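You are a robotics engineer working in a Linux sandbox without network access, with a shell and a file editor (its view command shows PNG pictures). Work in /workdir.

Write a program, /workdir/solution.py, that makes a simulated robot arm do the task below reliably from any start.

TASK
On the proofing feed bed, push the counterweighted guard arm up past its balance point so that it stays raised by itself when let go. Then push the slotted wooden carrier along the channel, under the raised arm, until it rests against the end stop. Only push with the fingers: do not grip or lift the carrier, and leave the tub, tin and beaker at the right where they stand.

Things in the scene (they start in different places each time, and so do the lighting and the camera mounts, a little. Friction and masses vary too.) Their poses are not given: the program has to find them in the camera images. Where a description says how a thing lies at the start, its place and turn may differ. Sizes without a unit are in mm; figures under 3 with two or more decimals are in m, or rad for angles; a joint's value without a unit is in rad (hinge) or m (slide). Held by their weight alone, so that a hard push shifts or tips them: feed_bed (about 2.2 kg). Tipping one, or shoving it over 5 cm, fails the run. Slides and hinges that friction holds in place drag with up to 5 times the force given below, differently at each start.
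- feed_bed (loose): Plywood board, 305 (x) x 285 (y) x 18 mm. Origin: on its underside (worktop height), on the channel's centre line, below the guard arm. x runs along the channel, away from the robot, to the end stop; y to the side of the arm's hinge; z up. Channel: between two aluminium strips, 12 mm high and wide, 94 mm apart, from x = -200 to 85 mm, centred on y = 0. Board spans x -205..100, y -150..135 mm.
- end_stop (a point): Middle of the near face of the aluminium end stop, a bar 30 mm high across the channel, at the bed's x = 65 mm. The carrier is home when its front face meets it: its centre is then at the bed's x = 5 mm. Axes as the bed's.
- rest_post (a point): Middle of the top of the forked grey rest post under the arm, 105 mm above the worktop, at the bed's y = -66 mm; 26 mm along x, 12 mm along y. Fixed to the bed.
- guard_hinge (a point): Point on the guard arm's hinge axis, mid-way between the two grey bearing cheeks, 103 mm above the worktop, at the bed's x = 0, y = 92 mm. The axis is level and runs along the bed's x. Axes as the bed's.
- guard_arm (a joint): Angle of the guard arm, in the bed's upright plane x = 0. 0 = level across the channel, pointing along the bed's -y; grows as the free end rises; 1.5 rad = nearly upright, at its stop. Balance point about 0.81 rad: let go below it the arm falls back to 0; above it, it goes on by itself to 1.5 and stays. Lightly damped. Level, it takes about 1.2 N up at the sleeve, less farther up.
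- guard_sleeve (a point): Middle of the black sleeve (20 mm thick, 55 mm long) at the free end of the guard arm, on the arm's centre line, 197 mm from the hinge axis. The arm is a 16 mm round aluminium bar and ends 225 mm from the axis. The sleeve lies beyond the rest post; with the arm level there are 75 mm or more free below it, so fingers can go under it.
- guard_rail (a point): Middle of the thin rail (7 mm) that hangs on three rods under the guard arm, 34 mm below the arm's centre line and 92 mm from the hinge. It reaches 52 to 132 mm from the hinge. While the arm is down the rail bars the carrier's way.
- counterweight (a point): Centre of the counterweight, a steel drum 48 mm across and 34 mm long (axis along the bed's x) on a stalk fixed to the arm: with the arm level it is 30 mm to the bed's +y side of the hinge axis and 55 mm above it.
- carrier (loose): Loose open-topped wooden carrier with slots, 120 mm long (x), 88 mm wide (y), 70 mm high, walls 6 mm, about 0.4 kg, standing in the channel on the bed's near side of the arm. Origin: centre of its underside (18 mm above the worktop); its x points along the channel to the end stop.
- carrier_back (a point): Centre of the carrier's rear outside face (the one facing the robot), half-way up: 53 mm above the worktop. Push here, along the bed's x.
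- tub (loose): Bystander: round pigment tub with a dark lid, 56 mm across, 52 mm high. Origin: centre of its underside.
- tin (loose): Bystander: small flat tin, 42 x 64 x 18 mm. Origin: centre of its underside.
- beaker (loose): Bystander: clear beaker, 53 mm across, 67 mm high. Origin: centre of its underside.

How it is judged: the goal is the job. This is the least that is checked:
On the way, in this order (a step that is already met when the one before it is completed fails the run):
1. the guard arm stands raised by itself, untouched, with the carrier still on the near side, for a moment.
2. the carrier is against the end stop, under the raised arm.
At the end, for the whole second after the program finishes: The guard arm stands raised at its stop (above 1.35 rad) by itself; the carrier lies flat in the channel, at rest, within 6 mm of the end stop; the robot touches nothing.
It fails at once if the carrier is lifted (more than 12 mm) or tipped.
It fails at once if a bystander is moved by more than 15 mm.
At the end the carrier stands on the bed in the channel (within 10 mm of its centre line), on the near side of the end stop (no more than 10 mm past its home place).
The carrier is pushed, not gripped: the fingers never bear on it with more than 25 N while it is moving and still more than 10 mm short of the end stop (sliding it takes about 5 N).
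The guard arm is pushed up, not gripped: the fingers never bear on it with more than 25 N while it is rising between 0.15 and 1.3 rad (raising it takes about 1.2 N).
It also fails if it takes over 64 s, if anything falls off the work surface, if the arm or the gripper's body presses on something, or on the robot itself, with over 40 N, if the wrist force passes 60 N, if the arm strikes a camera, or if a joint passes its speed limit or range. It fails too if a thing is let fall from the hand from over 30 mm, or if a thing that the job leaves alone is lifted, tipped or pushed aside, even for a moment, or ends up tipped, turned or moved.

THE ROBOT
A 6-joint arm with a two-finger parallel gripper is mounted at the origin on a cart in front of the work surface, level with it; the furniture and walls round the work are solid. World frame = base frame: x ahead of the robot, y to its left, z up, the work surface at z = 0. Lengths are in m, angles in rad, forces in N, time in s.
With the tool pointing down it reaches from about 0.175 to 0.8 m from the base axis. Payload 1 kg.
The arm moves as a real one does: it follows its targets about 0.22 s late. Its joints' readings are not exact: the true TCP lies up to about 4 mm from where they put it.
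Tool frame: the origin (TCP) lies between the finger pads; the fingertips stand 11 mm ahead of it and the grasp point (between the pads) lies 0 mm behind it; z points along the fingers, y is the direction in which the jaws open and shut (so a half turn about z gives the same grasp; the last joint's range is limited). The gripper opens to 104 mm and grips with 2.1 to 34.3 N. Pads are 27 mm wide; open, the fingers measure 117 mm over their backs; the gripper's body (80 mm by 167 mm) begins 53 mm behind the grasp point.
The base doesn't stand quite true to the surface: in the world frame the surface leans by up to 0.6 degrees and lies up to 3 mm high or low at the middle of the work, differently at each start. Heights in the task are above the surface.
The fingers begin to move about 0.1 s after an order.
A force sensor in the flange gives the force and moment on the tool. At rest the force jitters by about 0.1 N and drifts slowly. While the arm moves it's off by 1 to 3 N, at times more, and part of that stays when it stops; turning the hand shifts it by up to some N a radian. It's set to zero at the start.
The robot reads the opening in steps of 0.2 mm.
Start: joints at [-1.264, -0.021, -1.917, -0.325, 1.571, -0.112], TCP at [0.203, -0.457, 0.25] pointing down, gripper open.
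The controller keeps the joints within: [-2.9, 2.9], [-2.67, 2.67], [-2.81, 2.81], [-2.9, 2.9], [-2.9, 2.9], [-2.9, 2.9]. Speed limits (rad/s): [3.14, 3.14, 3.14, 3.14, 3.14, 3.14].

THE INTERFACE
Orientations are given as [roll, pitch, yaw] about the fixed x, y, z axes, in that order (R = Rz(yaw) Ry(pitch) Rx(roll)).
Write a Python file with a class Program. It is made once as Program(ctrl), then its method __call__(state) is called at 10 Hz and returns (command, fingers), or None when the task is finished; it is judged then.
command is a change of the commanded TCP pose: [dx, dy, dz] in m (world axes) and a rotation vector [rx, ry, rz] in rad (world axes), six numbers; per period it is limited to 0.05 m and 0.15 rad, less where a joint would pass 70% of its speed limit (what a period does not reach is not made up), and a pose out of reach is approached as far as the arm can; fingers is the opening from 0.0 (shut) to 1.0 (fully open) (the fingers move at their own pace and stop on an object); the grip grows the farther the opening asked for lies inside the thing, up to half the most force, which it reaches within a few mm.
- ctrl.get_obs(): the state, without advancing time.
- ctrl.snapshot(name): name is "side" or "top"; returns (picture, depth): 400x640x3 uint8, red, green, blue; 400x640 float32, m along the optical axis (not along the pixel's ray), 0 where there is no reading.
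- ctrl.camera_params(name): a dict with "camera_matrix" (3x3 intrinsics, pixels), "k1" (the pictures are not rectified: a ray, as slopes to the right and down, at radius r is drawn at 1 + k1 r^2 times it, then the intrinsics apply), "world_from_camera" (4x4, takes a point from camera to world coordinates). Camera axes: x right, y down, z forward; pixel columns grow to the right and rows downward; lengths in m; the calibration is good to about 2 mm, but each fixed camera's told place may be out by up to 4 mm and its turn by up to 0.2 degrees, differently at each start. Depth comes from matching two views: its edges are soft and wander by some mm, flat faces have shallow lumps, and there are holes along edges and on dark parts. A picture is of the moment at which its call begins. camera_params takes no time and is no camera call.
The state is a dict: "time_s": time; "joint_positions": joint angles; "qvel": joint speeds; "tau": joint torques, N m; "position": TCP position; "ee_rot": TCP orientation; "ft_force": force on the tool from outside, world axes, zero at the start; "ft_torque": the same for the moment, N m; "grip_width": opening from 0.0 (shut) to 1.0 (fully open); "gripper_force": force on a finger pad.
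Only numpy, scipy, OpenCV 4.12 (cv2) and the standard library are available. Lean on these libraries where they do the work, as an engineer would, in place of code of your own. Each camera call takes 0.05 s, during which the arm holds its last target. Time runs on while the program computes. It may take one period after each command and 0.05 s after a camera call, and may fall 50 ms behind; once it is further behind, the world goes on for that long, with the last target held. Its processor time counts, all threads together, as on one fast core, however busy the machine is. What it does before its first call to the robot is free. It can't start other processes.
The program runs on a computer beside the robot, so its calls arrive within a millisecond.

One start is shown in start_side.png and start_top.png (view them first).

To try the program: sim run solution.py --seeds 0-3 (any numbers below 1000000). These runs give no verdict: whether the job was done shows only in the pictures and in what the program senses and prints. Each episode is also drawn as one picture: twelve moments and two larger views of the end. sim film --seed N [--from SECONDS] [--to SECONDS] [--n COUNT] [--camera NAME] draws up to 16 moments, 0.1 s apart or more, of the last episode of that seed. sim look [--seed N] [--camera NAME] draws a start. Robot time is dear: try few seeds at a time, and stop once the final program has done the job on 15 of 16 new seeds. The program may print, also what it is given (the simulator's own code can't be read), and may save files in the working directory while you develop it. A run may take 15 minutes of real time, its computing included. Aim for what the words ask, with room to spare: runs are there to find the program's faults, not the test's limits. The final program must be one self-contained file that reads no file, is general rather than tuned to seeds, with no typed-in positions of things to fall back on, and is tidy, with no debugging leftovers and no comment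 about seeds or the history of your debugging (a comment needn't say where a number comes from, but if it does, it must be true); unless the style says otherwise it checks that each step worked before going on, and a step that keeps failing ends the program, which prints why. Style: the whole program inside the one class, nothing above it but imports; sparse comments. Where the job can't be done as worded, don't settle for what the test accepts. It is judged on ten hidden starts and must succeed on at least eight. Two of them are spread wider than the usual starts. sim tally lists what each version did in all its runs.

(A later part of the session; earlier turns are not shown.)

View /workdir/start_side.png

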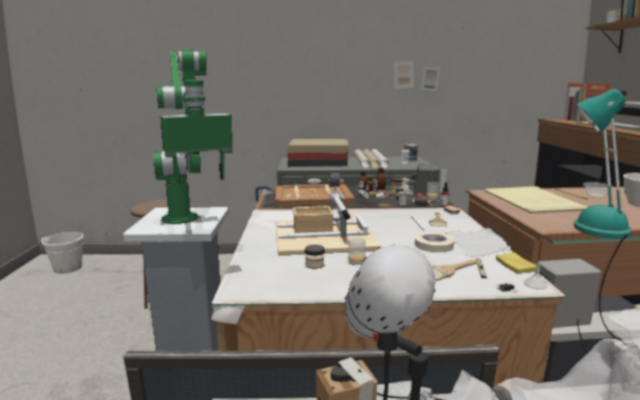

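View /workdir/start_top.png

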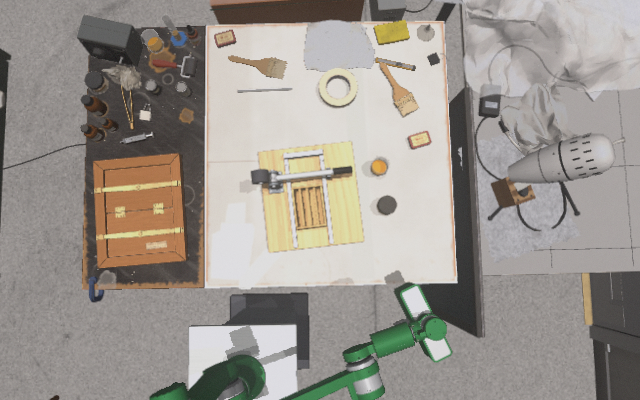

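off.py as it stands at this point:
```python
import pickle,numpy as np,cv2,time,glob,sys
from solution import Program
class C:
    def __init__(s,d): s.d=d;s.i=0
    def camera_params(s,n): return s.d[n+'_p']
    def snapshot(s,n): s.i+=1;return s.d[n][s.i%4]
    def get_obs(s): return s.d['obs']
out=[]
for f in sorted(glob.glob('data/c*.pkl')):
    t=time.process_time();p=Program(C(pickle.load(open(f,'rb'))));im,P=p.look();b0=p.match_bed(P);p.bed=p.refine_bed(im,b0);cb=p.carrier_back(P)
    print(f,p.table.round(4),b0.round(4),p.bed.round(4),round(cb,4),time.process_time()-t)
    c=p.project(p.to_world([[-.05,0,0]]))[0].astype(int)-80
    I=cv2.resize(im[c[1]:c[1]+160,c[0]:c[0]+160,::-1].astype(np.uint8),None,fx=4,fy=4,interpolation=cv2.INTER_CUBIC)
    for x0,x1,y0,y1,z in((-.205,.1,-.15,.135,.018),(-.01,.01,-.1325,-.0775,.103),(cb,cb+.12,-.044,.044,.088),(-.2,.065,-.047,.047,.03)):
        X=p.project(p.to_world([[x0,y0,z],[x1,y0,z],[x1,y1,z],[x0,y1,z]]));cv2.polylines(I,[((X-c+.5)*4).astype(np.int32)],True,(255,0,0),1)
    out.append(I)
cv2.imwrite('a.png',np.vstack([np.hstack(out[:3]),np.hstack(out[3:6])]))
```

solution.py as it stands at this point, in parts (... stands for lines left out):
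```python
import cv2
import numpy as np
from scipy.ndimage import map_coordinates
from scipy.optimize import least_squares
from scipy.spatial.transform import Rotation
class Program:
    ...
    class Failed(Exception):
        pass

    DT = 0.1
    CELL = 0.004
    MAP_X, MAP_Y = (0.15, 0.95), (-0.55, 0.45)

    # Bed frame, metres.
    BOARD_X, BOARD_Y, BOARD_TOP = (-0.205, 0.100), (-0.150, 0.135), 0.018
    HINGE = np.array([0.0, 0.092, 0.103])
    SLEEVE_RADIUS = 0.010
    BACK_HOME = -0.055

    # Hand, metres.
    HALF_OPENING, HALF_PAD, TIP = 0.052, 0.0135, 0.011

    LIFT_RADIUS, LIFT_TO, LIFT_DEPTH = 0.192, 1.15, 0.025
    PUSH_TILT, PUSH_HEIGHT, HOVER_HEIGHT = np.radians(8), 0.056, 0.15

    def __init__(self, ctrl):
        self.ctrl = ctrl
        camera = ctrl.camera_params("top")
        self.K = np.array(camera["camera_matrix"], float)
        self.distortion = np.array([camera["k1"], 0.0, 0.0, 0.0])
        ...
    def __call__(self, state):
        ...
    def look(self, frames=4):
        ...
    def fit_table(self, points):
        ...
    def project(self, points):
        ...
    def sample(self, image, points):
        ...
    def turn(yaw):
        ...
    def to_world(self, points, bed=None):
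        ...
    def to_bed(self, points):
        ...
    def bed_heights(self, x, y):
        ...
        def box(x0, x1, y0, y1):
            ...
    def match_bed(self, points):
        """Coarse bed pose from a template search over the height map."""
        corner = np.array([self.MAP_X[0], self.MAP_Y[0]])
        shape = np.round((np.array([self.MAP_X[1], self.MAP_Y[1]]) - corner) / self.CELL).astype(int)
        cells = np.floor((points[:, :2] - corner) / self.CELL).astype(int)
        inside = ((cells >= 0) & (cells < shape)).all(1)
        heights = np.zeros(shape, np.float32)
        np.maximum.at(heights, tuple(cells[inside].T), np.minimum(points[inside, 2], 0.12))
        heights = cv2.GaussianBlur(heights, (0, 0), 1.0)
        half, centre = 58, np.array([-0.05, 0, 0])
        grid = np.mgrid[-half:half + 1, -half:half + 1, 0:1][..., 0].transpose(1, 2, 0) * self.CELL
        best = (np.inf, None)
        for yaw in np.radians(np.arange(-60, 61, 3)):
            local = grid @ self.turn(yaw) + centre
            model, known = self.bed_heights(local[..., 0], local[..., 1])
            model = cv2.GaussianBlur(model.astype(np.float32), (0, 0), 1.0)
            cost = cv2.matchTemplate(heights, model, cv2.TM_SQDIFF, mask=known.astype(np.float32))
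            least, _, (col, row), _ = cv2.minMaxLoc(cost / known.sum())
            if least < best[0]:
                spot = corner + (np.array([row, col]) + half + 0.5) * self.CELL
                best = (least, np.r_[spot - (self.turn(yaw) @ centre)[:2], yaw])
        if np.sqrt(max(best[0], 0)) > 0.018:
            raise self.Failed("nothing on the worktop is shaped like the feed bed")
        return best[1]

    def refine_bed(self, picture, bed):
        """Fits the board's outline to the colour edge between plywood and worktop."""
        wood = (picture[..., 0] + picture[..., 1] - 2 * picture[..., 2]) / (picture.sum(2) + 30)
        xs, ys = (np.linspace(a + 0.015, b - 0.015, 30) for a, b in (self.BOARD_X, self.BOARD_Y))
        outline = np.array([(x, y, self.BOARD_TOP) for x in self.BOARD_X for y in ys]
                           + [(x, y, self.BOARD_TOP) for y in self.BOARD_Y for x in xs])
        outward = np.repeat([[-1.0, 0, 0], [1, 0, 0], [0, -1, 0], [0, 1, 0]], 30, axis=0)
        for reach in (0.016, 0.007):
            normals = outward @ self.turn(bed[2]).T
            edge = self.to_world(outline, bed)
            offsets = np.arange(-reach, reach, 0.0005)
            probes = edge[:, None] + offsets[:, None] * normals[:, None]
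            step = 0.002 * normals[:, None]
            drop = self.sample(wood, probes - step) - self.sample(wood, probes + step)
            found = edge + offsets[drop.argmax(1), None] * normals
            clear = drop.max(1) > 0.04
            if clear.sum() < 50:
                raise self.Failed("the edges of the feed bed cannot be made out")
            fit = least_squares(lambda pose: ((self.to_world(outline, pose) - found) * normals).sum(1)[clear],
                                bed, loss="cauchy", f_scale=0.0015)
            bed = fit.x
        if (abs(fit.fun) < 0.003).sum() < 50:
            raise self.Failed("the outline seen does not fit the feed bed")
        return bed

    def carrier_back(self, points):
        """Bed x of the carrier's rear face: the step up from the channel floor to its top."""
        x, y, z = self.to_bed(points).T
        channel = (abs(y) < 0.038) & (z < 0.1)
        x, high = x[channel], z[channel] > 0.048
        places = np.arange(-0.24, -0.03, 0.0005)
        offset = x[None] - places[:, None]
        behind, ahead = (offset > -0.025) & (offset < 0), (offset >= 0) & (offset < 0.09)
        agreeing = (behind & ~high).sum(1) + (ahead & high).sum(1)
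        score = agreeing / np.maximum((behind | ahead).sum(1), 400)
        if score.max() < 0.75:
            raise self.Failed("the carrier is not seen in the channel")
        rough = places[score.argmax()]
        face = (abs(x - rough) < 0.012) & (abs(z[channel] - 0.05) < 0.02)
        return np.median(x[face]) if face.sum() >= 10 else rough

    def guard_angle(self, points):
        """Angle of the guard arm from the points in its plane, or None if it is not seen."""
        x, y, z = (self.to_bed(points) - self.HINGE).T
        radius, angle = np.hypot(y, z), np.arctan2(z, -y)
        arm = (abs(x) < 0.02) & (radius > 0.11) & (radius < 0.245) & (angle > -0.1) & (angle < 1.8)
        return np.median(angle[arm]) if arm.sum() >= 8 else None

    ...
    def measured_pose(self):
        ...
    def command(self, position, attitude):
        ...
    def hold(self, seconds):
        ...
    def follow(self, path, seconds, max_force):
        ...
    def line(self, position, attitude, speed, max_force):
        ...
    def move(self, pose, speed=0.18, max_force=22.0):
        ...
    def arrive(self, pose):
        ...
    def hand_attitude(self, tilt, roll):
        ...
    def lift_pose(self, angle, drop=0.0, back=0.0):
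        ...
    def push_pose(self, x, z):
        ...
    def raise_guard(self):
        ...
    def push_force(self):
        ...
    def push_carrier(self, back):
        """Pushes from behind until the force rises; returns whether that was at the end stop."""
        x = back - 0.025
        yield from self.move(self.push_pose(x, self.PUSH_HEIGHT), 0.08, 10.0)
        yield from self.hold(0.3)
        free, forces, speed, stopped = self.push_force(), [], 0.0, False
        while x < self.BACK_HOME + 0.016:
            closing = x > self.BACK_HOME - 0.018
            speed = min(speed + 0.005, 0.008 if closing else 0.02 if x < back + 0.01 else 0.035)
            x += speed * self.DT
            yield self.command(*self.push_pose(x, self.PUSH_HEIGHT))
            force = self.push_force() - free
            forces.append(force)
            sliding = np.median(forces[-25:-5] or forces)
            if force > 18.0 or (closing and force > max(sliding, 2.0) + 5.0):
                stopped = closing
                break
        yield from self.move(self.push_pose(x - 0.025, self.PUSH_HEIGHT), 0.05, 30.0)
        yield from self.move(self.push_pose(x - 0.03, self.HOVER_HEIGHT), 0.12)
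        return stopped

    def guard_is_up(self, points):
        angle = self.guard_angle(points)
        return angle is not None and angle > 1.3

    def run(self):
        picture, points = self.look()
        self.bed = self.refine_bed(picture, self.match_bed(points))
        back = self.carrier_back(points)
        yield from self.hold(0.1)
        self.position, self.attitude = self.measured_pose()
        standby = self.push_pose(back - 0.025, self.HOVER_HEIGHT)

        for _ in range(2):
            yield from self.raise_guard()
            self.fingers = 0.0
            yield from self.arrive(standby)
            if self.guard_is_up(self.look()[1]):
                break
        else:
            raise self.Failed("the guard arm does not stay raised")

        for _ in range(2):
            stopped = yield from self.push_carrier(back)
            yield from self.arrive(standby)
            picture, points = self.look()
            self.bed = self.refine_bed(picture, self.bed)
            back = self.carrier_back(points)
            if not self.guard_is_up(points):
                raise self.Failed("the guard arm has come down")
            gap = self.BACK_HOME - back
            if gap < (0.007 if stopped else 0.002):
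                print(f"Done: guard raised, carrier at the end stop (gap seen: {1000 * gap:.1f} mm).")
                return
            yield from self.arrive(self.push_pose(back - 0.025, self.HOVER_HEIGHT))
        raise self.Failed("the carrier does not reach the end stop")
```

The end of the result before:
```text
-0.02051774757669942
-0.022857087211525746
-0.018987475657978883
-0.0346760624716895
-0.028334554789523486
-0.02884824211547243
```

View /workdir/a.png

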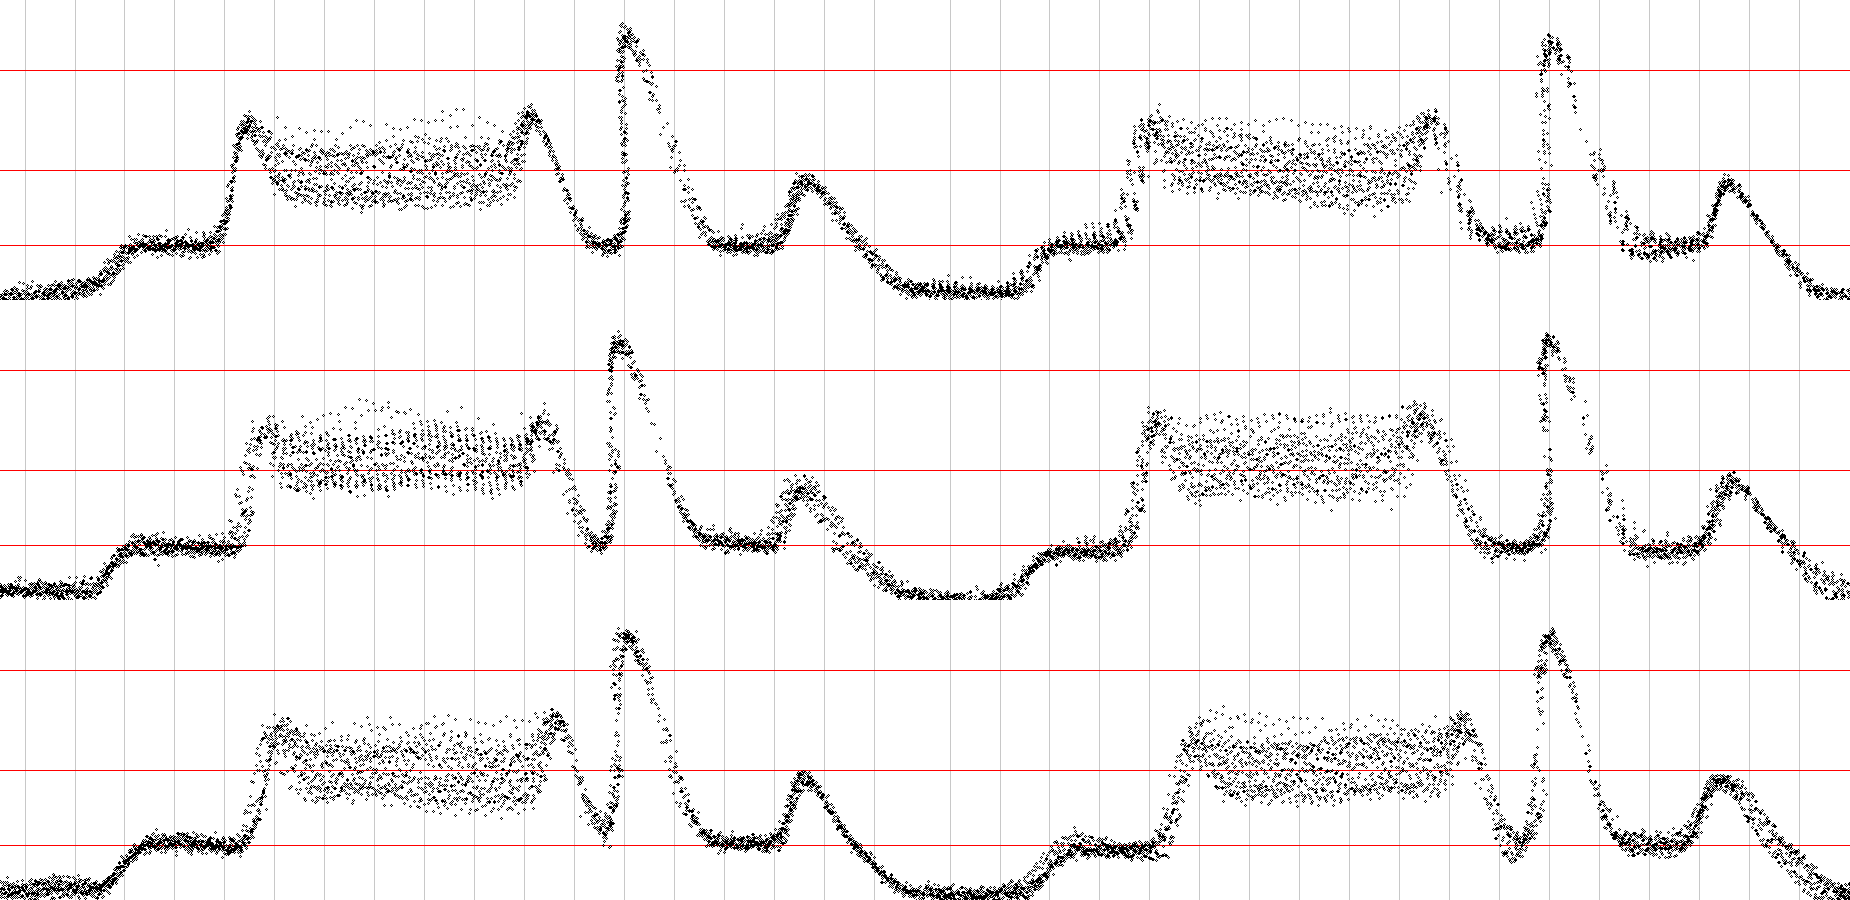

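```bash
cd /workdir; sed -i 's/z\[channel\] > 0.048/z[channel] > 0.032/; s/abs(z\[channel\] - 0.05) < 0.02/abs(z[channel] - 0.05) < 0.012/' solution.py; python3 off.py
cat > wrap.txt <<'E'

import pickle as _pk
_Base = Program
class Program(_Base):
    def __init__(s, ctrl):
        s.log=[]; s.looks=[]
        super().__init__(ctrl)
    def look(s, frames=4):
        r=super().look(frames); s.looks.append((r[0].astype(np.uint8),r[1].astype(np.float32),s.ctrl.snapshot('side')[0])); return r
    def guard_angle(s,P):
        a=super().guard_angle(P); print('t',s.state['time_s'],'guard',a); return a
    def carrier_back(s,P):
        a=super().carrier_back(P); print('bed',s.bed.round(4),'back',round(a,4)); return a
    def push_carrier(s,b):
        r=yield from super().push_carrier(b); print('stopped',r); return r
    def __call__(s,st):
        r=super().__call__(st); s.log.append((st,s.position.copy()))
        if r is None:
            f='/workdir/data/r_%d_%d.pkl'%(s.eye[0]*1e4,s.eye[2]*1e4); print(f)
            _pk.dump(dict(log=s.log,looks=s.looks,bed=s.bed,top_p=s.ctrl.camera_params('top'),obs=st),open(f,'wb'))
        return r
E
cat solution.py wrap.txt > dbg.py; sim run dbg.py --seeds 0-1
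```

```text
data/c0.pkl [-0.0072  0.0046  0.0024] [ 0.6214 -0.0482  0.1571] [ 0.617  -0.0467  0.1979] -0.1553 0.6932790689999999
data/c1.pkl [ 0.0032  0.0115 -0.008 ] [ 0.5934 -0.0518 -0.1571] [ 0.5946 -0.0551 -0.1817] -0.1466 0.6391238990000001
data/c2.pkl [0.0004 0.0081 0.0031] [ 0.5769 -0.1104 -0.2094] [ 0.5743 -0.1103 -0.2158] -0.1422 0.6745138059999998
data/c3.pkl [ 0.0086  0.0023 -0.0047] [ 0.582 -0.052  0.   ] [ 0.5817 -0.0504  0.0377] -0.164 0.695042312
data/c4.pkl [-0.0011  0.011   0.005 ] [ 0.6257 -0.0372 -0.1047] [ 0.6247 -0.037  -0.0989] -0.1616 0.623761912
data/c5.pkl [-0.009   0.      0.0096] [ 0.5614 -0.0598 -0.1571] [ 0.5618 -0.0628 -0.1893] -0.1449 0.6911433929999999
seed 0: ran (30.0 s, 0.15 s of it while the program computed)
  peaks (forces smoothed over 0.04 s; joint_speed as a share of its limit): {'wrist_N': 12.5, 'joint_speed': 0.46}
  printed:
    bed [ 0.5743 -0.1103 -0.2158] back -0.1422
    t 17.4 guard 1.509548824446512
    stopped True
    bed [ 0.5742 -0.1101 -0.2148] back -0.0529
    t 28.45 guard 1.507777410026995
    Done: guard raised, carrier at the end stop (gap seen: -2.1 mm).
    /workdir/data/r_3636_14223.pkl
seed 1: ran (31.67 s, 0.12 s of it while the program computed)
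  peaks (forces smoothed over 0.04 s; joint_speed as a share of its limit): {'wrist_N': 11.45, 'joint_speed': 0.4}
  printed:
    bed [ 0.617  -0.0467  0.1979] back -0.1553
    t 17.975 guard 1.478093005102778
    stopped True
    bed [ 0.6164 -0.0466  0.2006] back -0.0558
    t 30.125 guard 1.482433947659638
    Done: guard raised, carrier at the end stop (gap seen: 0.8 mm).
    /workdir/data/r_3773_14176.pkl
seed 0 drawn, picture: /workdir/pics/film_10_0.png
seed 1 drawn, picture: /workdir/pics/film_10_1.png
2 run
```

View /workdir/pics/film_10_0.png

```bash
cd /workdir; cat > tr.py <<'E'
import pickle,sys,numpy as np
from solution import Program
d=pickle.load(open(sys.argv[1],'rb'));p=Program.__new__(Program);p.bed=d['bed']
for i,(s,c) in enumerate(d['log']):
    t=s['time_s']
    if (5<t<14 and i%3==0) or (18.5<t<26 and (i%2==0 or t>22.5)): print(round(t,1),(p.to_bed(c)*1e3).round(1),(p.to_bed(s['position'])*1e3).round(1),(s['ft_force']@p.turn(p.bed[2])).round(1),round(s['gripper_force'],1))
E
python3 tr.py data/r_3636_14223.pkl; sim film --seed 0 --from 6 --to 15 --n 16
```

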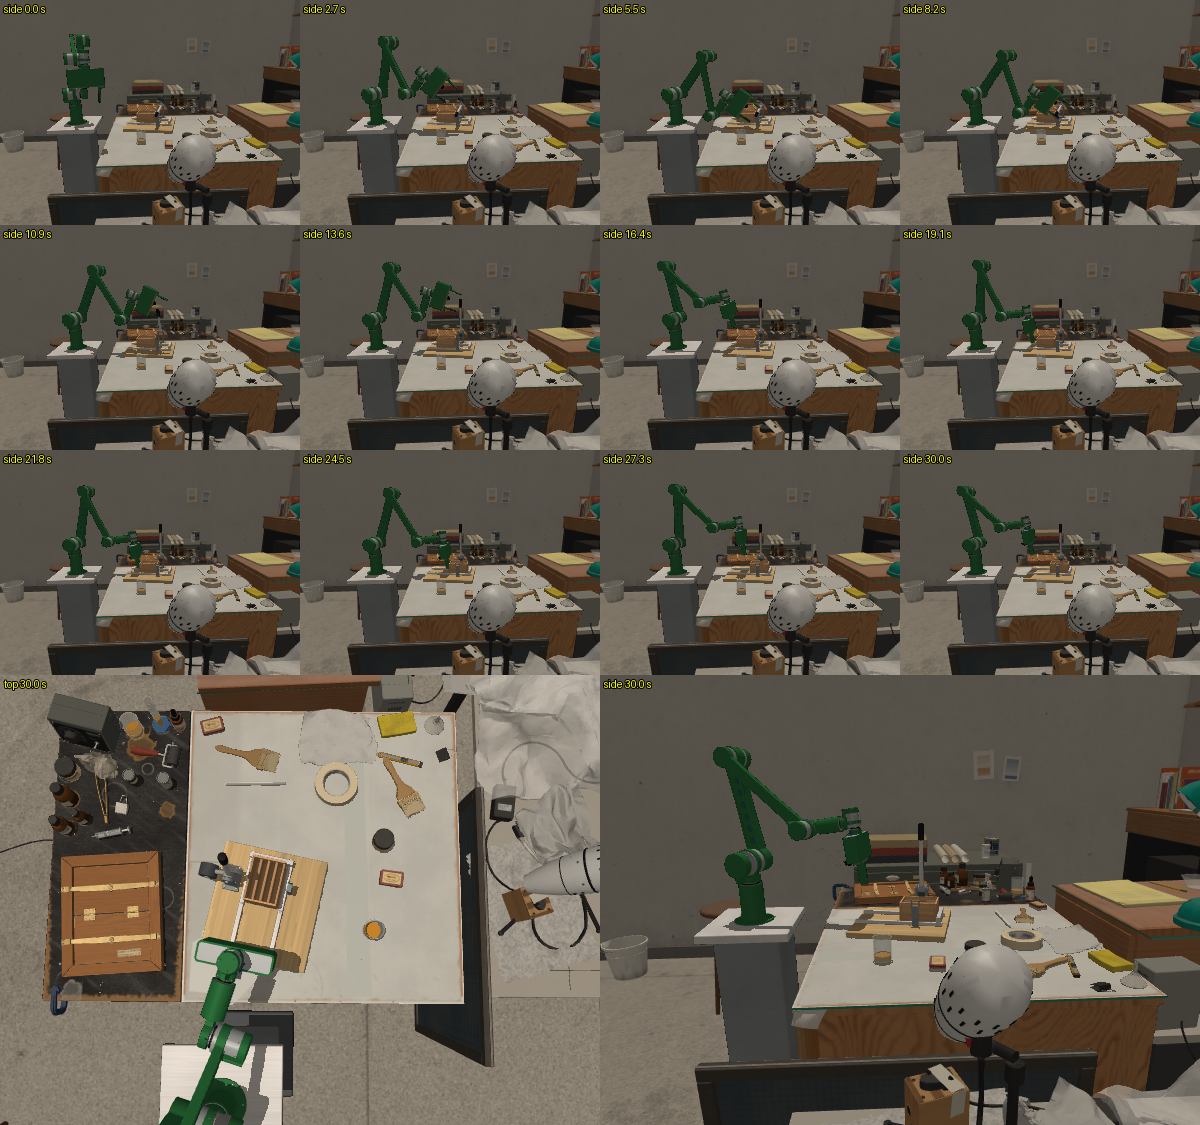

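```text
5.2 [ -21.3 -113.6  109.6] [ -22.5 -113.6  110.5] [ 3.1 -2.1  4.3] 0.0
5.5 [  -4.6 -113.6  109.6] [ -19.9 -113.4  109.9] [ 2.7 -2.1  4. ] 0.0
5.8 [  19.3 -113.6  109.6] [  -4.4 -113.6  109.6] [ 3.2 -1.3  4.1] 0.0
6.1 [  35.9 -113.7  109.6] [  18.1 -113.6  109.5] [ 3.2 -0.5  4.3] 0.0
6.4 [  37.3 -113.7  109.6] [  33.9 -113.6  109.6] [ 3.2 -1.7  3.9] 0.0
6.7 [  37.3 -113.7  113.1] [  37.1 -113.6  109.5] [ 3.2 -1.2  4.3] 0.0
7.0 [  37.3 -113.7  124. ] [  37.8 -113.7  112.9] [ 3.  -1.2  3.8] 0.0
7.3 [  37.3 -113.7  127.6] [  37.6 -113.6  123.2] [ 3.7 -1.7  3.5] 0.0
7.6 [  37.3 -113.7  127.9] [  37.4 -113.6  127.1] [ 3.9 -1.3  3.6] 0.0
7.9 [  37.1 -113.8  132.7] [  37.4 -113.6  128.1] [ 3.8 -0.8  3.7] 0.0
8.2 [  36.7 -113.9  142.6] [  37.1 -113.7  132.4] [ 3.1 -1.5  2.9] 0.5
8.5 [  36.2 -113.1  156.8] [  36.7 -113.7  142.4] [ 3.4 -1.1  2.7] 0.6
8.8 [  35.4 -110.8  174.2] [  36.3 -113.2  156.5] [ 3.6 -1.2  2.5] 0.5
9.1 [  34.6 -106.4  193.9] [  35.6 -111.1  173.8] [ 2.8 -1.9  2.8] 0.4
9.4 [ 33.7 -99.5 214.6] [  34.7 -107.   193.3] [ 2.7 -2.2  3.8] 0.3
9.7 [ 32.7 -90.  235.3] [  33.7 -100.5  213.9] [ 3.6 -1.9  3.2] 0.3
10.0 [ 31.6 -78.3 254.9] [ 32.8 -90.7 234.7] [ 2.6 -2.   3.4] 0.3
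10.3 [ 30.6 -65.  272.5] [ 31.8 -78.5 254.1] [ 3.2 -2.7  4.9] 0.2
10.6 [ 29.6 -50.9 287.4] [ 30.8 -65.1 271.6] [ 3.6 -2.3  4.9] 0.1
10.9 [ 28.8 -37.3 299.4] [ 29.9 -51.2 286.5] [ 3.6 -2.   4.3] 0.0
11.2 [ 28.  -25.2 308.4] [ 28.8 -36.2 298.3] [ 1.7 -1.2  3.9] 0.0
11.5 [ 27.5 -15.9 314.4] [ 27.9 -25.  307.1] [ 2.5 -1.8  3.2] 0.0
11.8 [ 27.1 -10.3 317.6] [ 27.5 -16.4 313.8] [ 2.9 -1.5  4.9] 0.0
12.1 [ 27.1  -9.2 318.2] [ 27.2 -10.9 317.2] [ 2.6 -2.   4.3] 0.0
12.4 [ 27.1  -9.2 318.2] [ 27.1  -9.3 318.1] [ 2.  -1.5  4.9] 0.0
12.7 [ 27.1  -9.2 318.2] [ 27.1  -9.2 318.2] [ 2.5 -1.3  4.7] 0.0
13.0 [ 17.7  -9.2 318.2] [ 27.1  -9.1 318.3] [ 2.7 -1.6  4.6] 0.0
13.3 [-13.9  -9.2 318.2] [ 16.4  -8.5 318.8] [ 3.7 -1.8  4.1] 0.0
13.6 [-32.9  -9.1 318.2] [-12.   -8.8 318.6] [ 2.7 -1.4  4.2] 0.0
13.9 [-32.9  -9.1 318.2] [-30.1  -9.  318.4] [ 2.  -1.4  5.4] 0.0
18.6 [-1.819e+02  1.000e-01  5.780e+01] [-181.1    0.    82.6] [-7.1 -2.9 -1.7] 0.0
18.9 [-1.819e+02  1.000e-01  5.600e+01] [-1.814e+02  1.000e-01  6.580e+01] [-6.7 -3.2 -1.1] 0.0
19.1 [-1.819e+02  1.000e-01  5.600e+01] [-1.817e+02  1.000e-01  5.820e+01] [-5.9 -3.9 -0.7] 0.0
19.2 [-1.819e+02  1.000e-01  5.600e+01] [-1.818e+02  1.000e-01  5.650e+01] [-6.6 -3.2 -0.6] 0.0
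19.4 [-1.814e+02  1.000e-01  5.600e+01] [-1.818e+02  1.000e-01  5.610e+01] [-6.8 -3.4 -0.7] 0.0
19.6 [-1.789e+02  1.000e-01  5.600e+01] [-1.82e+02  1.00e-01  5.59e+01] [-6.5 -3.1 -0.5] 0.0
19.9 [-1.749e+02  1.000e-01  5.600e+01] [-181.     0.    55.5] [-6.9 -3.8 -1.1] 0.0
20.1 [-170.9    0.    56. ] [-177.2   -0.    55.8] [-7.1 -3.6 -1.3] 0.0
20.2 [-166.9    0.    56. ] [-173.2    0.    55.9] [-7.  -3.6 -1.2] 0.0
20.4 [-162.9    0.    56. ] [-169.2    0.    56. ] [-6.8 -3.4 -1.2] 0.0
20.6 [-158.9    0.    56. ] [-165.2    0.    56. ] [-6.3 -3.5 -1.3] 0.0
20.9 [-154.9    0.    56. ] [-161.2    0.    56. ] [-6.9 -3.9 -0.3] 0.0
21.1 [-150.9    0.    56. ] [-157.5    0.    55.8] [-9.5 -3.7  1. ] 1.1
21.2 [-146.9    0.    56. ] [-153.4    0.    55.9] [-8.5 -3.4  0.8] 1.0
21.4 [-141.4    0.    56. ] [-149.3    0.    55.8] [-8.8 -3.2  0.1] 1.0
21.6 [-134.4    0.    56. ] [-1.445e+02  1.000e-01  5.580e+01] [-8.9 -2.6 -0.3] 0.9
21.9 [-127.4    0.    56. ] [-138.3    0.    55.8] [-7.7 -3.3  0.4] 0.9
22.1 [-120.4   -0.    56. ] [-131.5    0.    55.8] [-8.9 -3.5 -0.4] 0.8
22.2 [-113.4   -0.    56. ] [-124.5    0.    55.8] [-9.1 -3.8 -1.2] 0.7
22.4 [-106.4   -0.    56. ] [-117.5    0.    55.8] [-8.3 -3.  -1.3] 0.7
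22.6 [-102.9   -0.    56. ] [-114.    -0.    55.8] [-8.3 -3.8 -2.4] 0.7
22.6 [-99.4  -0.   56. ] [-110.5    0.    55.8] [-8.6 -3.9 -1.7] 0.6
22.8 [-95.9  -0.   56. ] [-107.     0.    55.8] [-8.1 -3.2 -2. ] 0.6
22.9 [-92.4  -0.   56. ] [-103.5    0.    55.8] [-7.8 -2.8 -2.2] 0.6
22.9 [-88.9  -0.   56. ] [-100.    -0.    55.8] [-8.6 -3.3 -2.1] 0.6
23.1 [-85.4  -0.   56. ] [-96.4  -0.   55.9] [-8.8 -4.3 -1.3] 0.6
23.1 [-84.6  -0.   56. ] [-92.9  -0.   55.9] [-8.1 -3.1 -2.5] 0.6
23.2 [-83.8  -0.   56. ] [-89.5  -0.   56. ] [-8.2 -3.4 -1.9] 0.5
23.4 [-83.  -0.  56.] [-86.9  -0.   56. ] [-7.8 -3.1 -2.2] 0.6
23.4 [-82.2  -0.   56. ] [-85.3  -0.   56. ] [-8.4 -3.5 -2. ] 0.6
23.6 [-81.4  -0.   56. ] [-84.2  -0.   56. ] [-7.8 -3.3 -1.8] 0.6
23.6 [-80.6  -0.   56. ] [-83.3  -0.   56. ] [-8.3 -4.3 -2.2] 0.6
23.8 [-79.8  -0.   56. ] [-82.4  -0.   56. ] [-8.7 -3.7 -2.1] 0.6
23.9 [-79.  -0.  56.] [-81.6  -0.   56. ] [-7.9 -3.4 -2.2] 0.6
23.9 [-78.2  -0.   56. ] [-80.7  -0.   56. ] [-7.7 -3.5 -2.4] 0.6
24.1 [-77.4  -0.   56. ] [-80.  -0.  56.] [-8.1 -3.3 -2.8] 0.6
24.1 [-76.6  -0.   56. ] [-79.1  -0.   56. ] [-7.9 -3.4 -2. ] 0.6
24.2 [-75.8  -0.   56. ] [-78.3  -0.   56. ] [-7.4 -3.3 -2. ] 0.6
24.4 [-75.  -0.  56.] [-77.5  -0.   56. ] [-7.5 -3.7 -2. ] 0.6
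24.4 [-74.2  -0.   56. ] [-76.7  -0.   56. ] [-8.  -4.2 -2. ] 0.6
24.6 [-73.4  -0.   56. ] [-75.9  -0.   56. ] [-7.9 -3.5 -2.2] 0.6
24.6 [-72.6  -0.   56. ] [-75.1  -0.   56. ] [-8.7 -3.4 -1.7] 0.6
24.8 [-71.8  -0.   56. ] [-74.3  -0.1  56. ] [-8.9 -3.6 -2.1] 0.6
24.9 [-71.  -0.  56.] [-73.5  -0.1  56. ] [-8.4 -3.5 -2.3] 0.6
24.9 [-70.2  -0.   56. ] [-72.7  -0.   56. ] [-8.1 -3.5 -2.4] 0.6
25.1 [-69.4  -0.1  56. ] [-72.   -0.   55.9] [-7.8 -3.6 -2.4] 0.6
25.1 [-68.6  -0.1  56. ] [-71.1  -0.   56. ] [-8.1 -3.7 -2.6] 0.6
25.2 [-67.8  -0.1  56. ] [-70.4  -0.   55.9] [-8.1 -4.  -2.1] 0.9
25.4 [-70.4  -0.   56. ] [-70.1   0.   55.7] [-14.7  -3.5   2.5] 3.6
25.4 [-76.6  -0.   56. ] [-70.    0.   55.7] [-17.5  -3.2   5.5] 5.4
25.6 [-84.  -0.  56.] [-70.    0.   55.7] [-16.2  -3.8   4.6] 4.8
25.6 [-90.2  -0.   56. ] [-70.8   0.1  56.5] [-6.2 -3.5 -1. ] 0.0
25.8 [-92.8  -0.   56. ] [-75.7   0.4  56.7] [-6.9 -3.5  0.2] 0.0
25.9 [-92.8  -0.   56. ] [-82.2   0.7  56.3] [-6.2 -4.  -0.9] 0.0
25.9 [-92.8  -0.   56. ] [-87.3   0.3  56.1] [-5.8 -3.4 -0.2] 0.0
picture: /workdir/pics/part_0_0.png
```

View /workdir/pics/part_0_0.png

```bash
cd /workdir; python3 - <<'E'
s=open('solution.py').read()
s=s.replace("        if np.sqrt(max(best","        print('rms',np.sqrt(best[0]))\n        if np.sqrt(max(best").replace("        if (abs(fit.fun)","        print('clear',clear.sum(),np.median(drop.max(1)),(abs(fit.fun)<.003).sum())\n        if (abs(fit.fun)").replace("        if score.max()","        print('score',score.max())\n        if score.max()").replace("        return np.median(angle","        print('n',arm.sum(),np.percentile(angle[arm],[10,50,90]))\n        return np.median(angle")
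exec(open('off.py').read().split('out=[]')[0]);exec(s)
for f in sorted(glob.glob('data/c*.pkl')):
    p=Program(C(pickle.load(open(f,'rb'))));im,P=p.look();p.bed=p.refine_bed(im,p.match_bed(P));p.carrier_back(P)
# shifted / turned worlds
rng=np.random.default_rng(0)
d=pickle.load(open('data/c0.pkl','rb'));T0=d['top_p']['world_from_camera'].copy()
for a in(-.7,.35):
    M=np.eye(4);M[:3,:3]=Program.turn(a);c=np.array([.6,-.05,0]);M[:3,3]=c-M[:3,:3]@c+[.06,.05,0];d['top_p']['world_from_camera']=M@T0
    p=Program(C(d));im,P=p.look();p.bed=p.refine_bed(im,p.match_bed(P));print(p.bed,p.carrier_back(P))
for f in glob.glob('data/r_*'):
    d=pickle.load(open(f,'rb'));p=Program(C(d));p.bed=d['bed']
    for l in d['looks']:p.guard_angle(l[1])
    p.refine_bed(l[0].astype(np.float32),p.bed);p.carrier_back(l[1])
E
```

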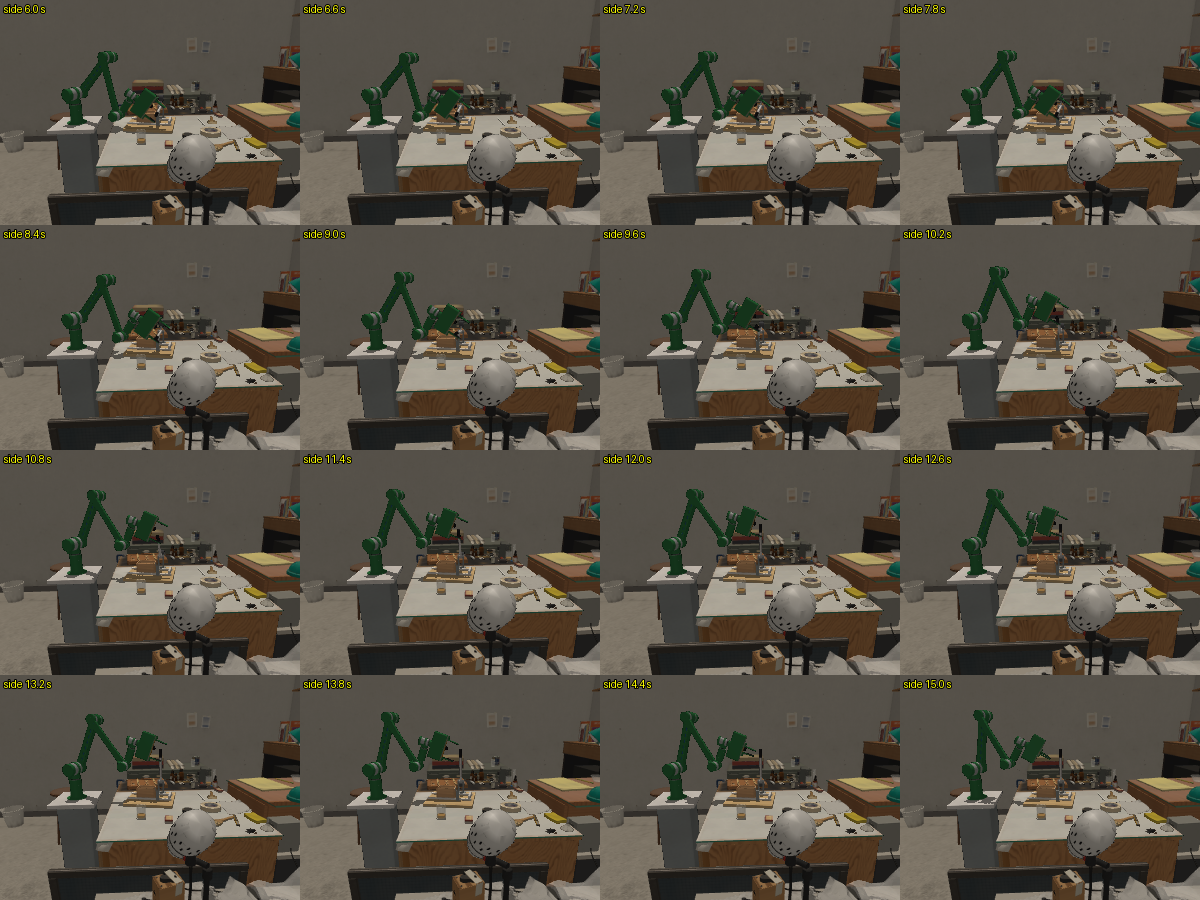

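```text
rms 0.010365359198827546
clear 116 0.14648195 114
score 0.9915966386554622
rms 0.009322890919263232
clear 118 0.14356807 114
score 0.9769076305220884
rms 0.009028697498305
clear 119 0.14491758 116
score 0.9796511627906976
rms 0.01070173357170885
clear 119 0.15520881 116
score 0.976145038167939
rms 0.009972402433560866
clear 118 0.14568943 107
score 0.9815891472868217
rms 0.008724004156380206
clear 120 0.16411643 115
score 0.9879182156133829
rms 0.01030366191204972
clear 116 0.1462222 114
score 0.991588785046729
[ 0.67510117 -0.00843919 -0.5021301 ] -0.15520251499637805
rms 0.009888716428251324
clear 116 0.14612061 114
score 0.9915809167446211
[0.67485108 0.00888468 0.54768845] -0.1553571365988695
n 193 [-0.07437212 -0.0189687   0.02625173]
n 43 [1.48805272 1.50887015 1.5404265 ]
n 40 [1.46810016 1.5077774  1.53466426]
clear 94 0.13316962 92
score 0.9837476099426387
n 189 [-0.08296302 -0.02079419  0.02989193]
n 74 [1.44848841 1.47694435 1.50743411]
n 77 [1.45368306 1.48243394 1.51278779]
clear 95 0.14026381 92
score 0.9476635514018692
```

```bash
cd /workdir; python3 - <<'E'
s=open('solution.py').read()
s=s.replace("max(sliding, 2.0) + 5.0","max(sliding, 2.0) + 4.0")
a=s.index("    def guard_is_up")
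s=s[:a]+'''    def run(self):
        picture, points = self.look()
        self.bed = first_seen = self.refine_bed(picture, self.match_bed(points))
        back = self.carrier_back(points)
        yield from self.hold(0.1)
        self.position, self.attitude = self.measured_pose()
        standby = self.push_pose(back - self.RUN_UP, self.HOVER_HEIGHT)

        for _ in range(2):
            yield from self.raise_guard()
            self.fingers = 0.0
            yield from self.arrive(standby)
            if self.guard_angle(self.look()[1]) > self.RAISED:
                break
            print("The guard arm is not seen raised.")
        else:
            raise self.Failed("the guard arm does not stay raised")

        for _ in range(2):
            stopped = yield from self.push_carrier(back)
            yield from self.arrive(standby)
            picture, points = self.look()
            self.bed = self.refine_bed(picture, self.bed)
            back, angle = self.carrier_back(points), self.guard_angle(points)
            if not angle > self.RAISED:
                raise self.Failed("the guard arm is no longer seen raised")
            gap, shift = self.BACK_HOME - back, np.linalg.norm(self.bed[:2] - first_seen[:2])
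            seen = (f"guard at {angle:.2f} rad, gap {1000 * gap:.1f} mm, bed moved {1000 * shift:.1f} mm, "
                    f"end stop {'felt' if stopped else 'not felt'}")
            if gap < (0.005 if stopped else 0.002):
                print(f"Done: {seen}.")
                return
            print(f"The carrier is not seen home: {seen}.")
        raise self.Failed("the carrier does not reach the end stop")
'''
s=s.replace('''        x = back - 0.025
''','''        x = back - self.RUN_UP
        yield from self.move(self.push_pose(x, self.HOVER_HEIGHT))
''')
s=s.replace("or None if it is not seen","or NaN if it is not seen").replace("arm.sum() >= 8 else None","arm.sum() >= 8 else np.nan")
s=s.replace('''    BACK_HOME = -0.055
''','''    BACK_HOME = -0.055
    RAISED = 1.35
''').replace("PUSH_TILT, PUSH_HEIGHT, HOVER_HEIGHT = np.radians(8), 0.056, 0.15","PUSH_TILT, PUSH_HEIGHT, HOVER_HEIGHT, RUN_UP = np.radians(8), 0.056, 0.15, 0.025").replace("# Bed frame, metres.","# Bed, in its own frame.").replace("# Hand, metres.","# Hand.")
open('solution.py','w').write(s)
E
sim run solution.py --seeds 100-105
```

```text
seed 100: ran (31.47 s, 0.27 s of it while the program computed)
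  peaks (forces smoothed over 0.04 s; joint_speed as a share of its limit): {'wrist_N': 9.78, 'joint_speed': 0.4}
  printed:
    Done: guard at 1.50 rad, gap -1.5 mm, bed moved 0.3 mm, end stop felt.
seed 101: ran (31.5 s, 0.2 s of it while the program computed)
  peaks (forces smoothed over 0.04 s; joint_speed as a share of its limit): {'wrist_N': 14.5, 'joint_speed': 0.37}
  printed:
    Done: guard at 1.50 rad, gap 0.0 mm, bed moved 0.5 mm, end stop felt.
seed 102: ran (31.05 s, 0.25 s of it while the program computed)
  peaks (forces smoothed over 0.04 s; joint_speed as a share of its limit): {'wrist_N': 7.33, 'joint_speed': 0.38}
  printed:
    Done: guard at 1.49 rad, gap 4.8 mm, bed moved 0.9 mm, end stop felt.
seed 103: ran (29.98 s, 0.18 s of it while the program computed)
  peaks (forces smoothed over 0.04 s; joint_speed as a share of its limit): {'wrist_N': 7.29, 'joint_speed': 0.44}
  printed:
    Done: guard at 1.49 rad, gap -1.7 mm, bed moved 1.0 mm, end stop felt.
seed 104: ran (32.23 s, 0.13 s of it while the program computed)
  peaks (forces smoothed over 0.04 s; joint_speed as a share of its limit): {'wrist_N': 7.56, 'joint_speed': 0.43}
  printed:
    Done: guard at 1.47 rad, gap -0.4 mm, bed moved 0.3 mm, end stop felt.
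seed 105: ran (31.53 s, 0.13 s of it while the program computed)
  peaks (forces smoothed over 0.04 s; joint_speed as a share of its limit): {'wrist_N': 9.24, 'joint_speed': 0.35}
  printed:
    Done: guard at 1.48 rad, gap 3.2 mm, bed moved 0.2 mm, end stop felt.
seed 100 drawn, picture: /workdir/pics/film_16_100.png
seed 101 drawn, picture: /workdir/pics/film_16_101.png
seed 102 drawn, picture: /workdir/pics/film_16_102.png
seed 103 drawn, picture: /workdir/pics/film_16_103.png
seed 104 drawn, picture: /workdir/pics/film_16_104.png
seed 105 drawn, picture: /workdir/pics/film_16_105.png
6 run
```

```bash
cd /workdir; cat > ends.py <<'E'
import cv2,sys,numpy as np
o=[]
for f in sys.argv[1:]:
    I=cv2.imread(f);J=cv2.resize(I[790:990,180:440],None,fx=2.4,fy=2.4,interpolation=cv2.INTER_CUBIC) if len(sys.argv)>7 else cv2.resize(I[810:940,200:356],None,fx=4,fy=4,interpolation=cv2.INTER_CUBIC)
    cv2.putText(J,f[-7:-4],(5,25),0,.9,(0,0,255),2);o.append(J)
while len(o)%3:o.append(0*o[0])
cv2.imwrite('a.png',np.vstack([np.hstack(o[i:i+3]) for i in range(0,len(o),3)]))
E
python3 ends.py pics/film_16_10*.png
```

View /workdir/a.png

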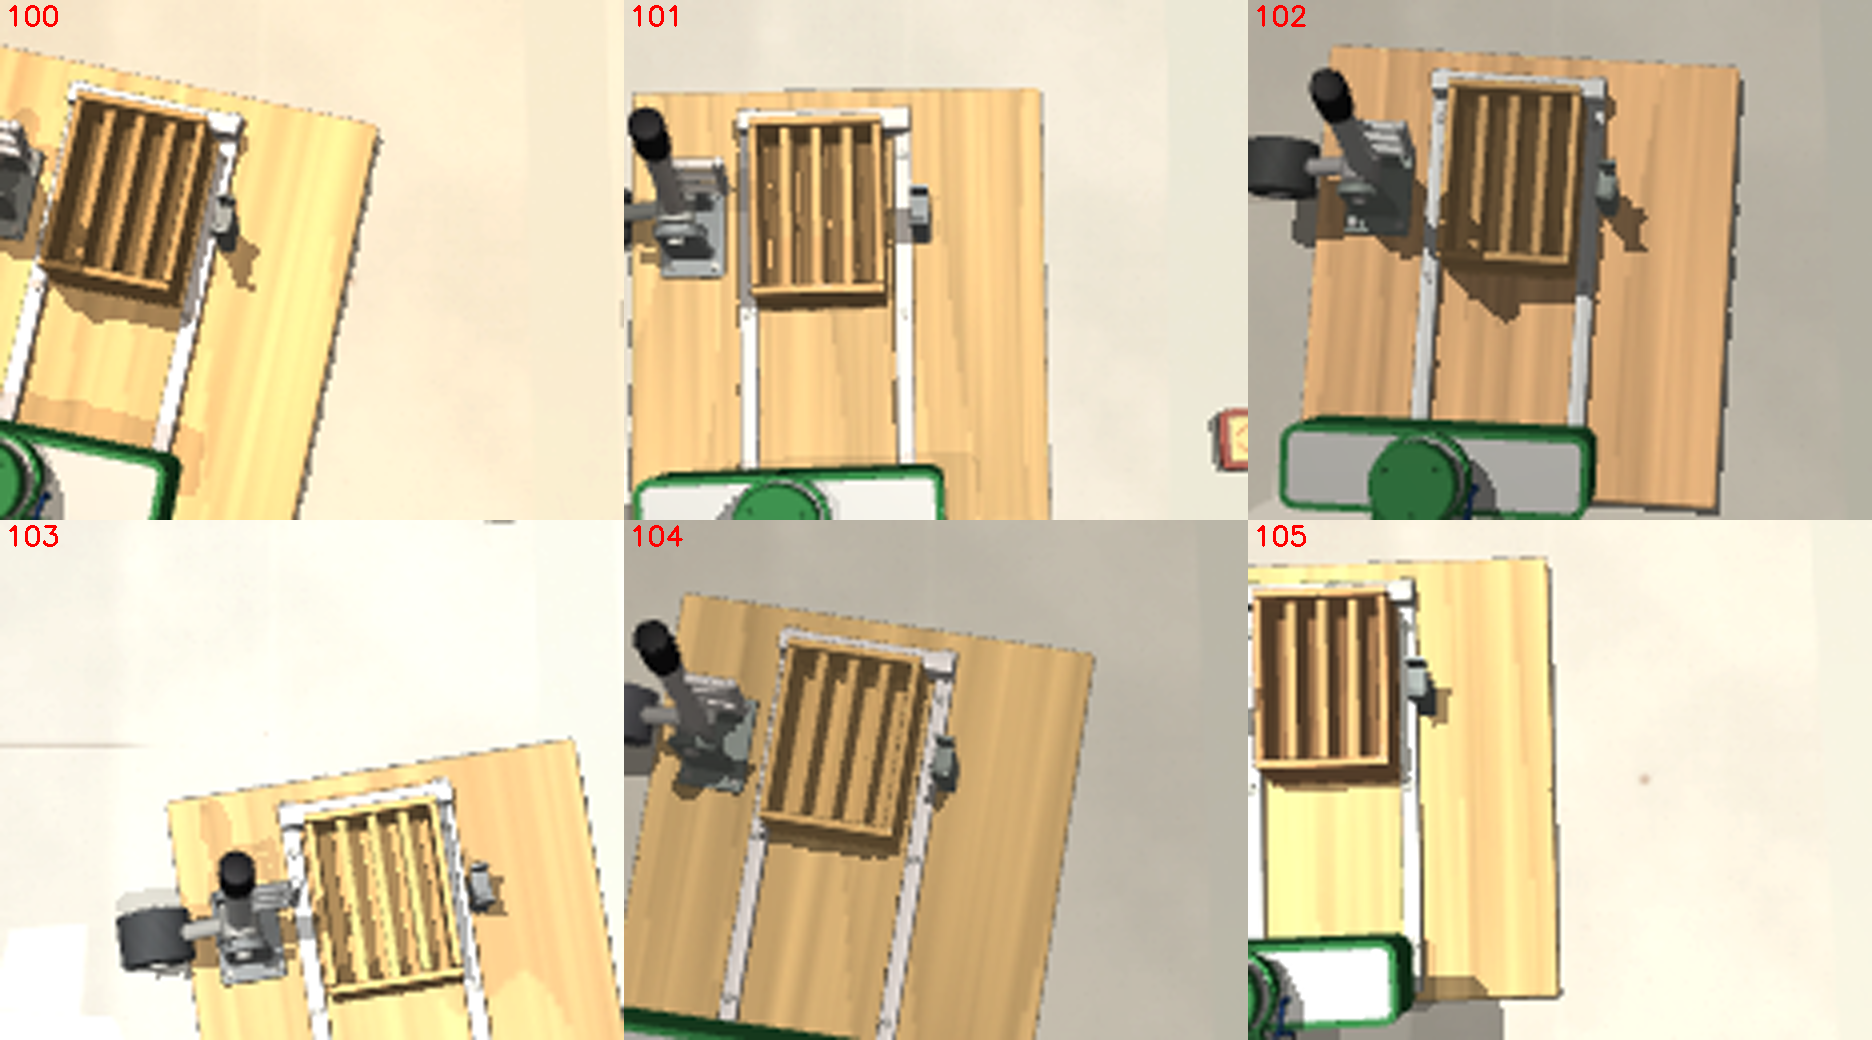

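```bash
cd /workdir; python3 - <<'E'
s=open('solution.py').read()
w="(picture[..., 0] + picture[..., 1] - 2 * picture[..., 2]) / (picture.sum(2) + 30)"
s=s.replace("        wood = "+w+"\n","")
s=s.replace('''            offsets = np.arange(-reach, reach, 0.0005)
            probes = edge[:, None] + offsets[:, None] * normals[:, None]
            step = 0.002 * normals[:, None]
            drop = self.sample(wood, probes - step) - self.sample(wood, probes + step)
            found = edge + offsets[drop.argmax(1), None] * normals
            clear = drop.max(1) > 0.04
''','''            offsets, clear = self.wood_edges(picture, edge, normals, np.arange(-reach, reach, 0.0005))
            found = edge + offsets[:, None] * normals
''')
s=s.replace('''    def refine_bed(''','''    def wood_edges(self, picture, origins, normals, offsets):
        """How far along each normal the wood colour ends, and whether it ends clearly."""
        wood = '''+w+'''
        probes = origins[:, None] + offsets[:, None] * normals[:, None]
        step = 0.002 * normals[:, None]
        drop = self.sample(wood, probes - step) - self.sample(wood, probes + step)
        return offsets[drop.argmax(1)], drop.max(1) > 0.04

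    def refine_bed(''')
s=s.replace('''    def guard_angle(''','''    def carrier_gap(self, picture, back):
        """Gap to the end stop. Near home, the front rim against the aluminium is finer than depth."""
        rough = self.BACK_HOME - back
        if rough > 0.012:
            return rough
        rim = self.to_world([(self.END_STOP, y, self.CARRIER_TOP) for y in np.linspace(-0.03, 0.03, 21)])
        forward = np.tile(self.turn(self.bed[2])[:, 0], (len(rim), 1))
        offsets, clear = self.wood_edges(picture, rim, forward, np.arange(-0.018, 0.008, 0.0005))
        return -np.median(offsets[clear]) if clear.sum() >= 10 else rough

    def guard_angle(''')
s=s.replace("    BACK_HOME = -0.055\n","    END_STOP, BACK_HOME, CARRIER_TOP = 0.065, -0.055, 0.088\n")
s=s.replace("gap, shift = self.BACK_HOME - back,","gap, shift = self.carrier_gap(picture, back),").replace("(0.005 if stopped","(0.004 if stopped")
open('solution.py','w').write(s)
exec(open('off.py').read().split('out=[]')[0])
for f in glob.glob('data/r_*'):
    d=pickle.load(open(f,'rb'));p=Program(C(d));p.bed=d['bed']
    print([p.carrier_gap(l[0].astype(np.float32),-.055) for l in d['looks']])
E
cat solution.py wrap.txt > dbg.py; sim run dbg.py --seeds 102; python3 tr.py $(ls -t data/r_*|head -1) | tail -42
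```

```text
[np.float64(0.010499999999999992), np.float64(0.009999999999999992), np.float64(-1.734723475976807e-17)]
[np.float64(0.014999999999999996), np.float64(0.014999999999999996), np.float64(-1.734723475976807e-17)]
seed 102: ran (30.7 s, 0.15 s of it while the program computed)
  peaks (forces smoothed over 0.04 s; joint_speed as a share of its limit): {'wrist_N': 7.31, 'joint_speed': 0.38}
  printed:
    bed [ 0.6357 -0.1059 -0.0882] back -0.1447
    t 17.6 guard 1.4898370665511695
    stopped True
    bed [ 0.6362 -0.106  -0.0881] back -0.0586
    t 29.15 guard 1.4907022396479617
    Done: guard at 1.49 rad, gap 0.5 mm, bed moved 0.5 mm, end stop felt.
    /workdir/data/r_3698_14378.pkl
seed 102 drawn, picture: /workdir/pics/film_17_102.png
1 run
21.2 [-166.1    0.    56. ] [-172.4    0.    55.9] [-0.4 -1.1 -0.4] 0.0
21.4 [-162.1    0.    56. ] [-168.4    0.    55.9] [-0.6 -0.3 -0. ] 0.0
21.6 [-158.1    0.    56. ] [-164.4    0.    55.9] [ 0.4 -0.3 -0.1] 0.0
21.9 [-154.1    0.    56. ] [-160.6   -0.    55.8] [-1.7  0.1  0.6] 0.7
22.1 [-150.1    0.    56. ] [-156.6    0.    55.8] [-1.5  0.1 -0. ] 0.7
22.2 [-144.6    0.    56. ] [-152.5    0.    55.8] [-1.5 -0.6  0.2] 0.7
22.4 [-137.6    0.    56. ] [-147.7    0.    55.8] [-2.1 -0.3  0.1] 0.6
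22.6 [-134.1    0.    56. ] [-1.448e+02  1.000e-01  5.580e+01] [-1.3 -0.1 -0. ] 0.6
22.6 [-130.6    0.    56. ] [-141.5    0.    55.8] [-1.8  0.5 -0.3] 0.6
22.8 [-127.1    0.    56. ] [-138.1    0.    55.8] [-1.5  0.   0.4] 0.6
22.9 [-123.6    0.    56. ] [-1.346e+02  1.000e-01  5.580e+01] [-2.3 -0.7 -0.6] 0.6
22.9 [-120.1    0.    56. ] [-1.312e+02  1.000e-01  5.580e+01] [-1.  -0.1 -0.2] 0.6
23.1 [-116.6    0.    56. ] [-1.277e+02  1.000e-01  5.580e+01] [-1.2 -0.4 -0.2] 0.6
23.1 [-113.1    0.    56. ] [-1.242e+02  1.000e-01  5.580e+01] [-1.4 -0.9 -0.9] 0.5
23.2 [-109.6    0.    56. ] [-1.207e+02  1.000e-01  5.580e+01] [-1.  -0.4 -0.5] 0.5
23.4 [-106.1    0.    56. ] [-117.2    0.    55.8] [-0.6 -0.6 -1. ] 0.5
23.4 [-102.6    0.    56. ] [-113.7    0.    55.8] [-1.  -0.5 -0.5] 0.5
23.6 [-99.1   0.   56. ] [-110.2    0.    55.8] [-1.2 -0.9 -0.3] 0.5
23.6 [-95.6   0.   56. ] [-106.7    0.    55.8] [-1.4  0.2 -1.5] 0.5
23.8 [-92.1   0.   56. ] [-1.032e+02  1.000e-01  5.580e+01] [-1.6 -0.1 -1.6] 0.5
23.9 [-88.6   0.   56. ] [-99.7   0.   55.8] [-1.7 -0.9 -0.7] 0.5
23.9 [-85.1   0.   56. ] [-96.1   0.1  55.8] [-0.7 -0.8 -1.3] 0.5
24.1 [-84.3   0.   56. ] [-92.6   0.   55.8] [-1.2 -0.9 -1.3] 0.5
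24.1 [-83.5   0.   56. ] [-89.2   0.   55.9] [-1.3  0.  -1. ] 0.4
24.2 [-82.7   0.   56. ] [-86.7   0.   55.9] [-1.  -0.3 -0.2] 0.4
24.4 [-81.9   0.   56. ] [-85.1   0.   55.9] [-1.2 -0.3 -0.9] 0.5
24.4 [-81.1   0.   56. ] [-83.9   0.   55.9] [-1.1 -0.  -0.3] 0.5
24.6 [-80.3   0.   56. ] [-83.    0.   55.9] [-1.3 -0.5 -0.5] 0.5
24.6 [-79.5   0.   56. ] [-82.1   0.   55.9] [-1.  -0.4 -0.9] 0.5
24.8 [-78.7   0.   56. ] [-81.3   0.   55.9] [-0.6 -0.8 -0.9] 0.5
24.9 [-77.9   0.   56. ] [-80.5   0.   55.9] [-0.5 -0.7 -1.1] 0.5
24.9 [-77.1   0.   56. ] [-79.7   0.   55.9] [-1.5 -0.8 -0.8] 0.5
25.1 [-76.3   0.   56. ] [-78.9   0.   55.9] [-1.5 -0.4 -1.1] 0.5
25.1 [-75.5   0.   56. ] [-78.1   0.   55.9] [-1.7 -0.1 -1. ] 0.5
25.2 [-74.7   0.   56. ] [-77.3   0.   55.9] [-1.3 -0.1 -1.2] 0.5
25.4 [-73.9   0.   56. ] [-76.5   0.   55.9] [-1.5  0.1 -1.3] 0.5
25.4 [-73.1   0.   56. ] [-75.7   0.   55.9] [-1.6  0.1 -1.4] 0.5
25.6 [-72.3   0.   56. ] [-74.9   0.   55.9] [-1.3 -0.5 -1.1] 0.5
25.6 [-71.5   0.   56. ] [-74.1   0.   55.9] [-1.2 -0.3 -1.1] 0.5
25.8 [-70.7   0.   56. ] [-73.3   0.   55.9] [-1.   0.1 -1.3] 0.5
25.9 [-69.9   0.   56. ] [-72.7  -0.1  55.8] [-2.6 -1.  -0.2] 1.1
25.9 [-69.1   0.   56. ] [-72.   -1.2  55.8] [-2.3  0.  -0.8] 1.0
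```

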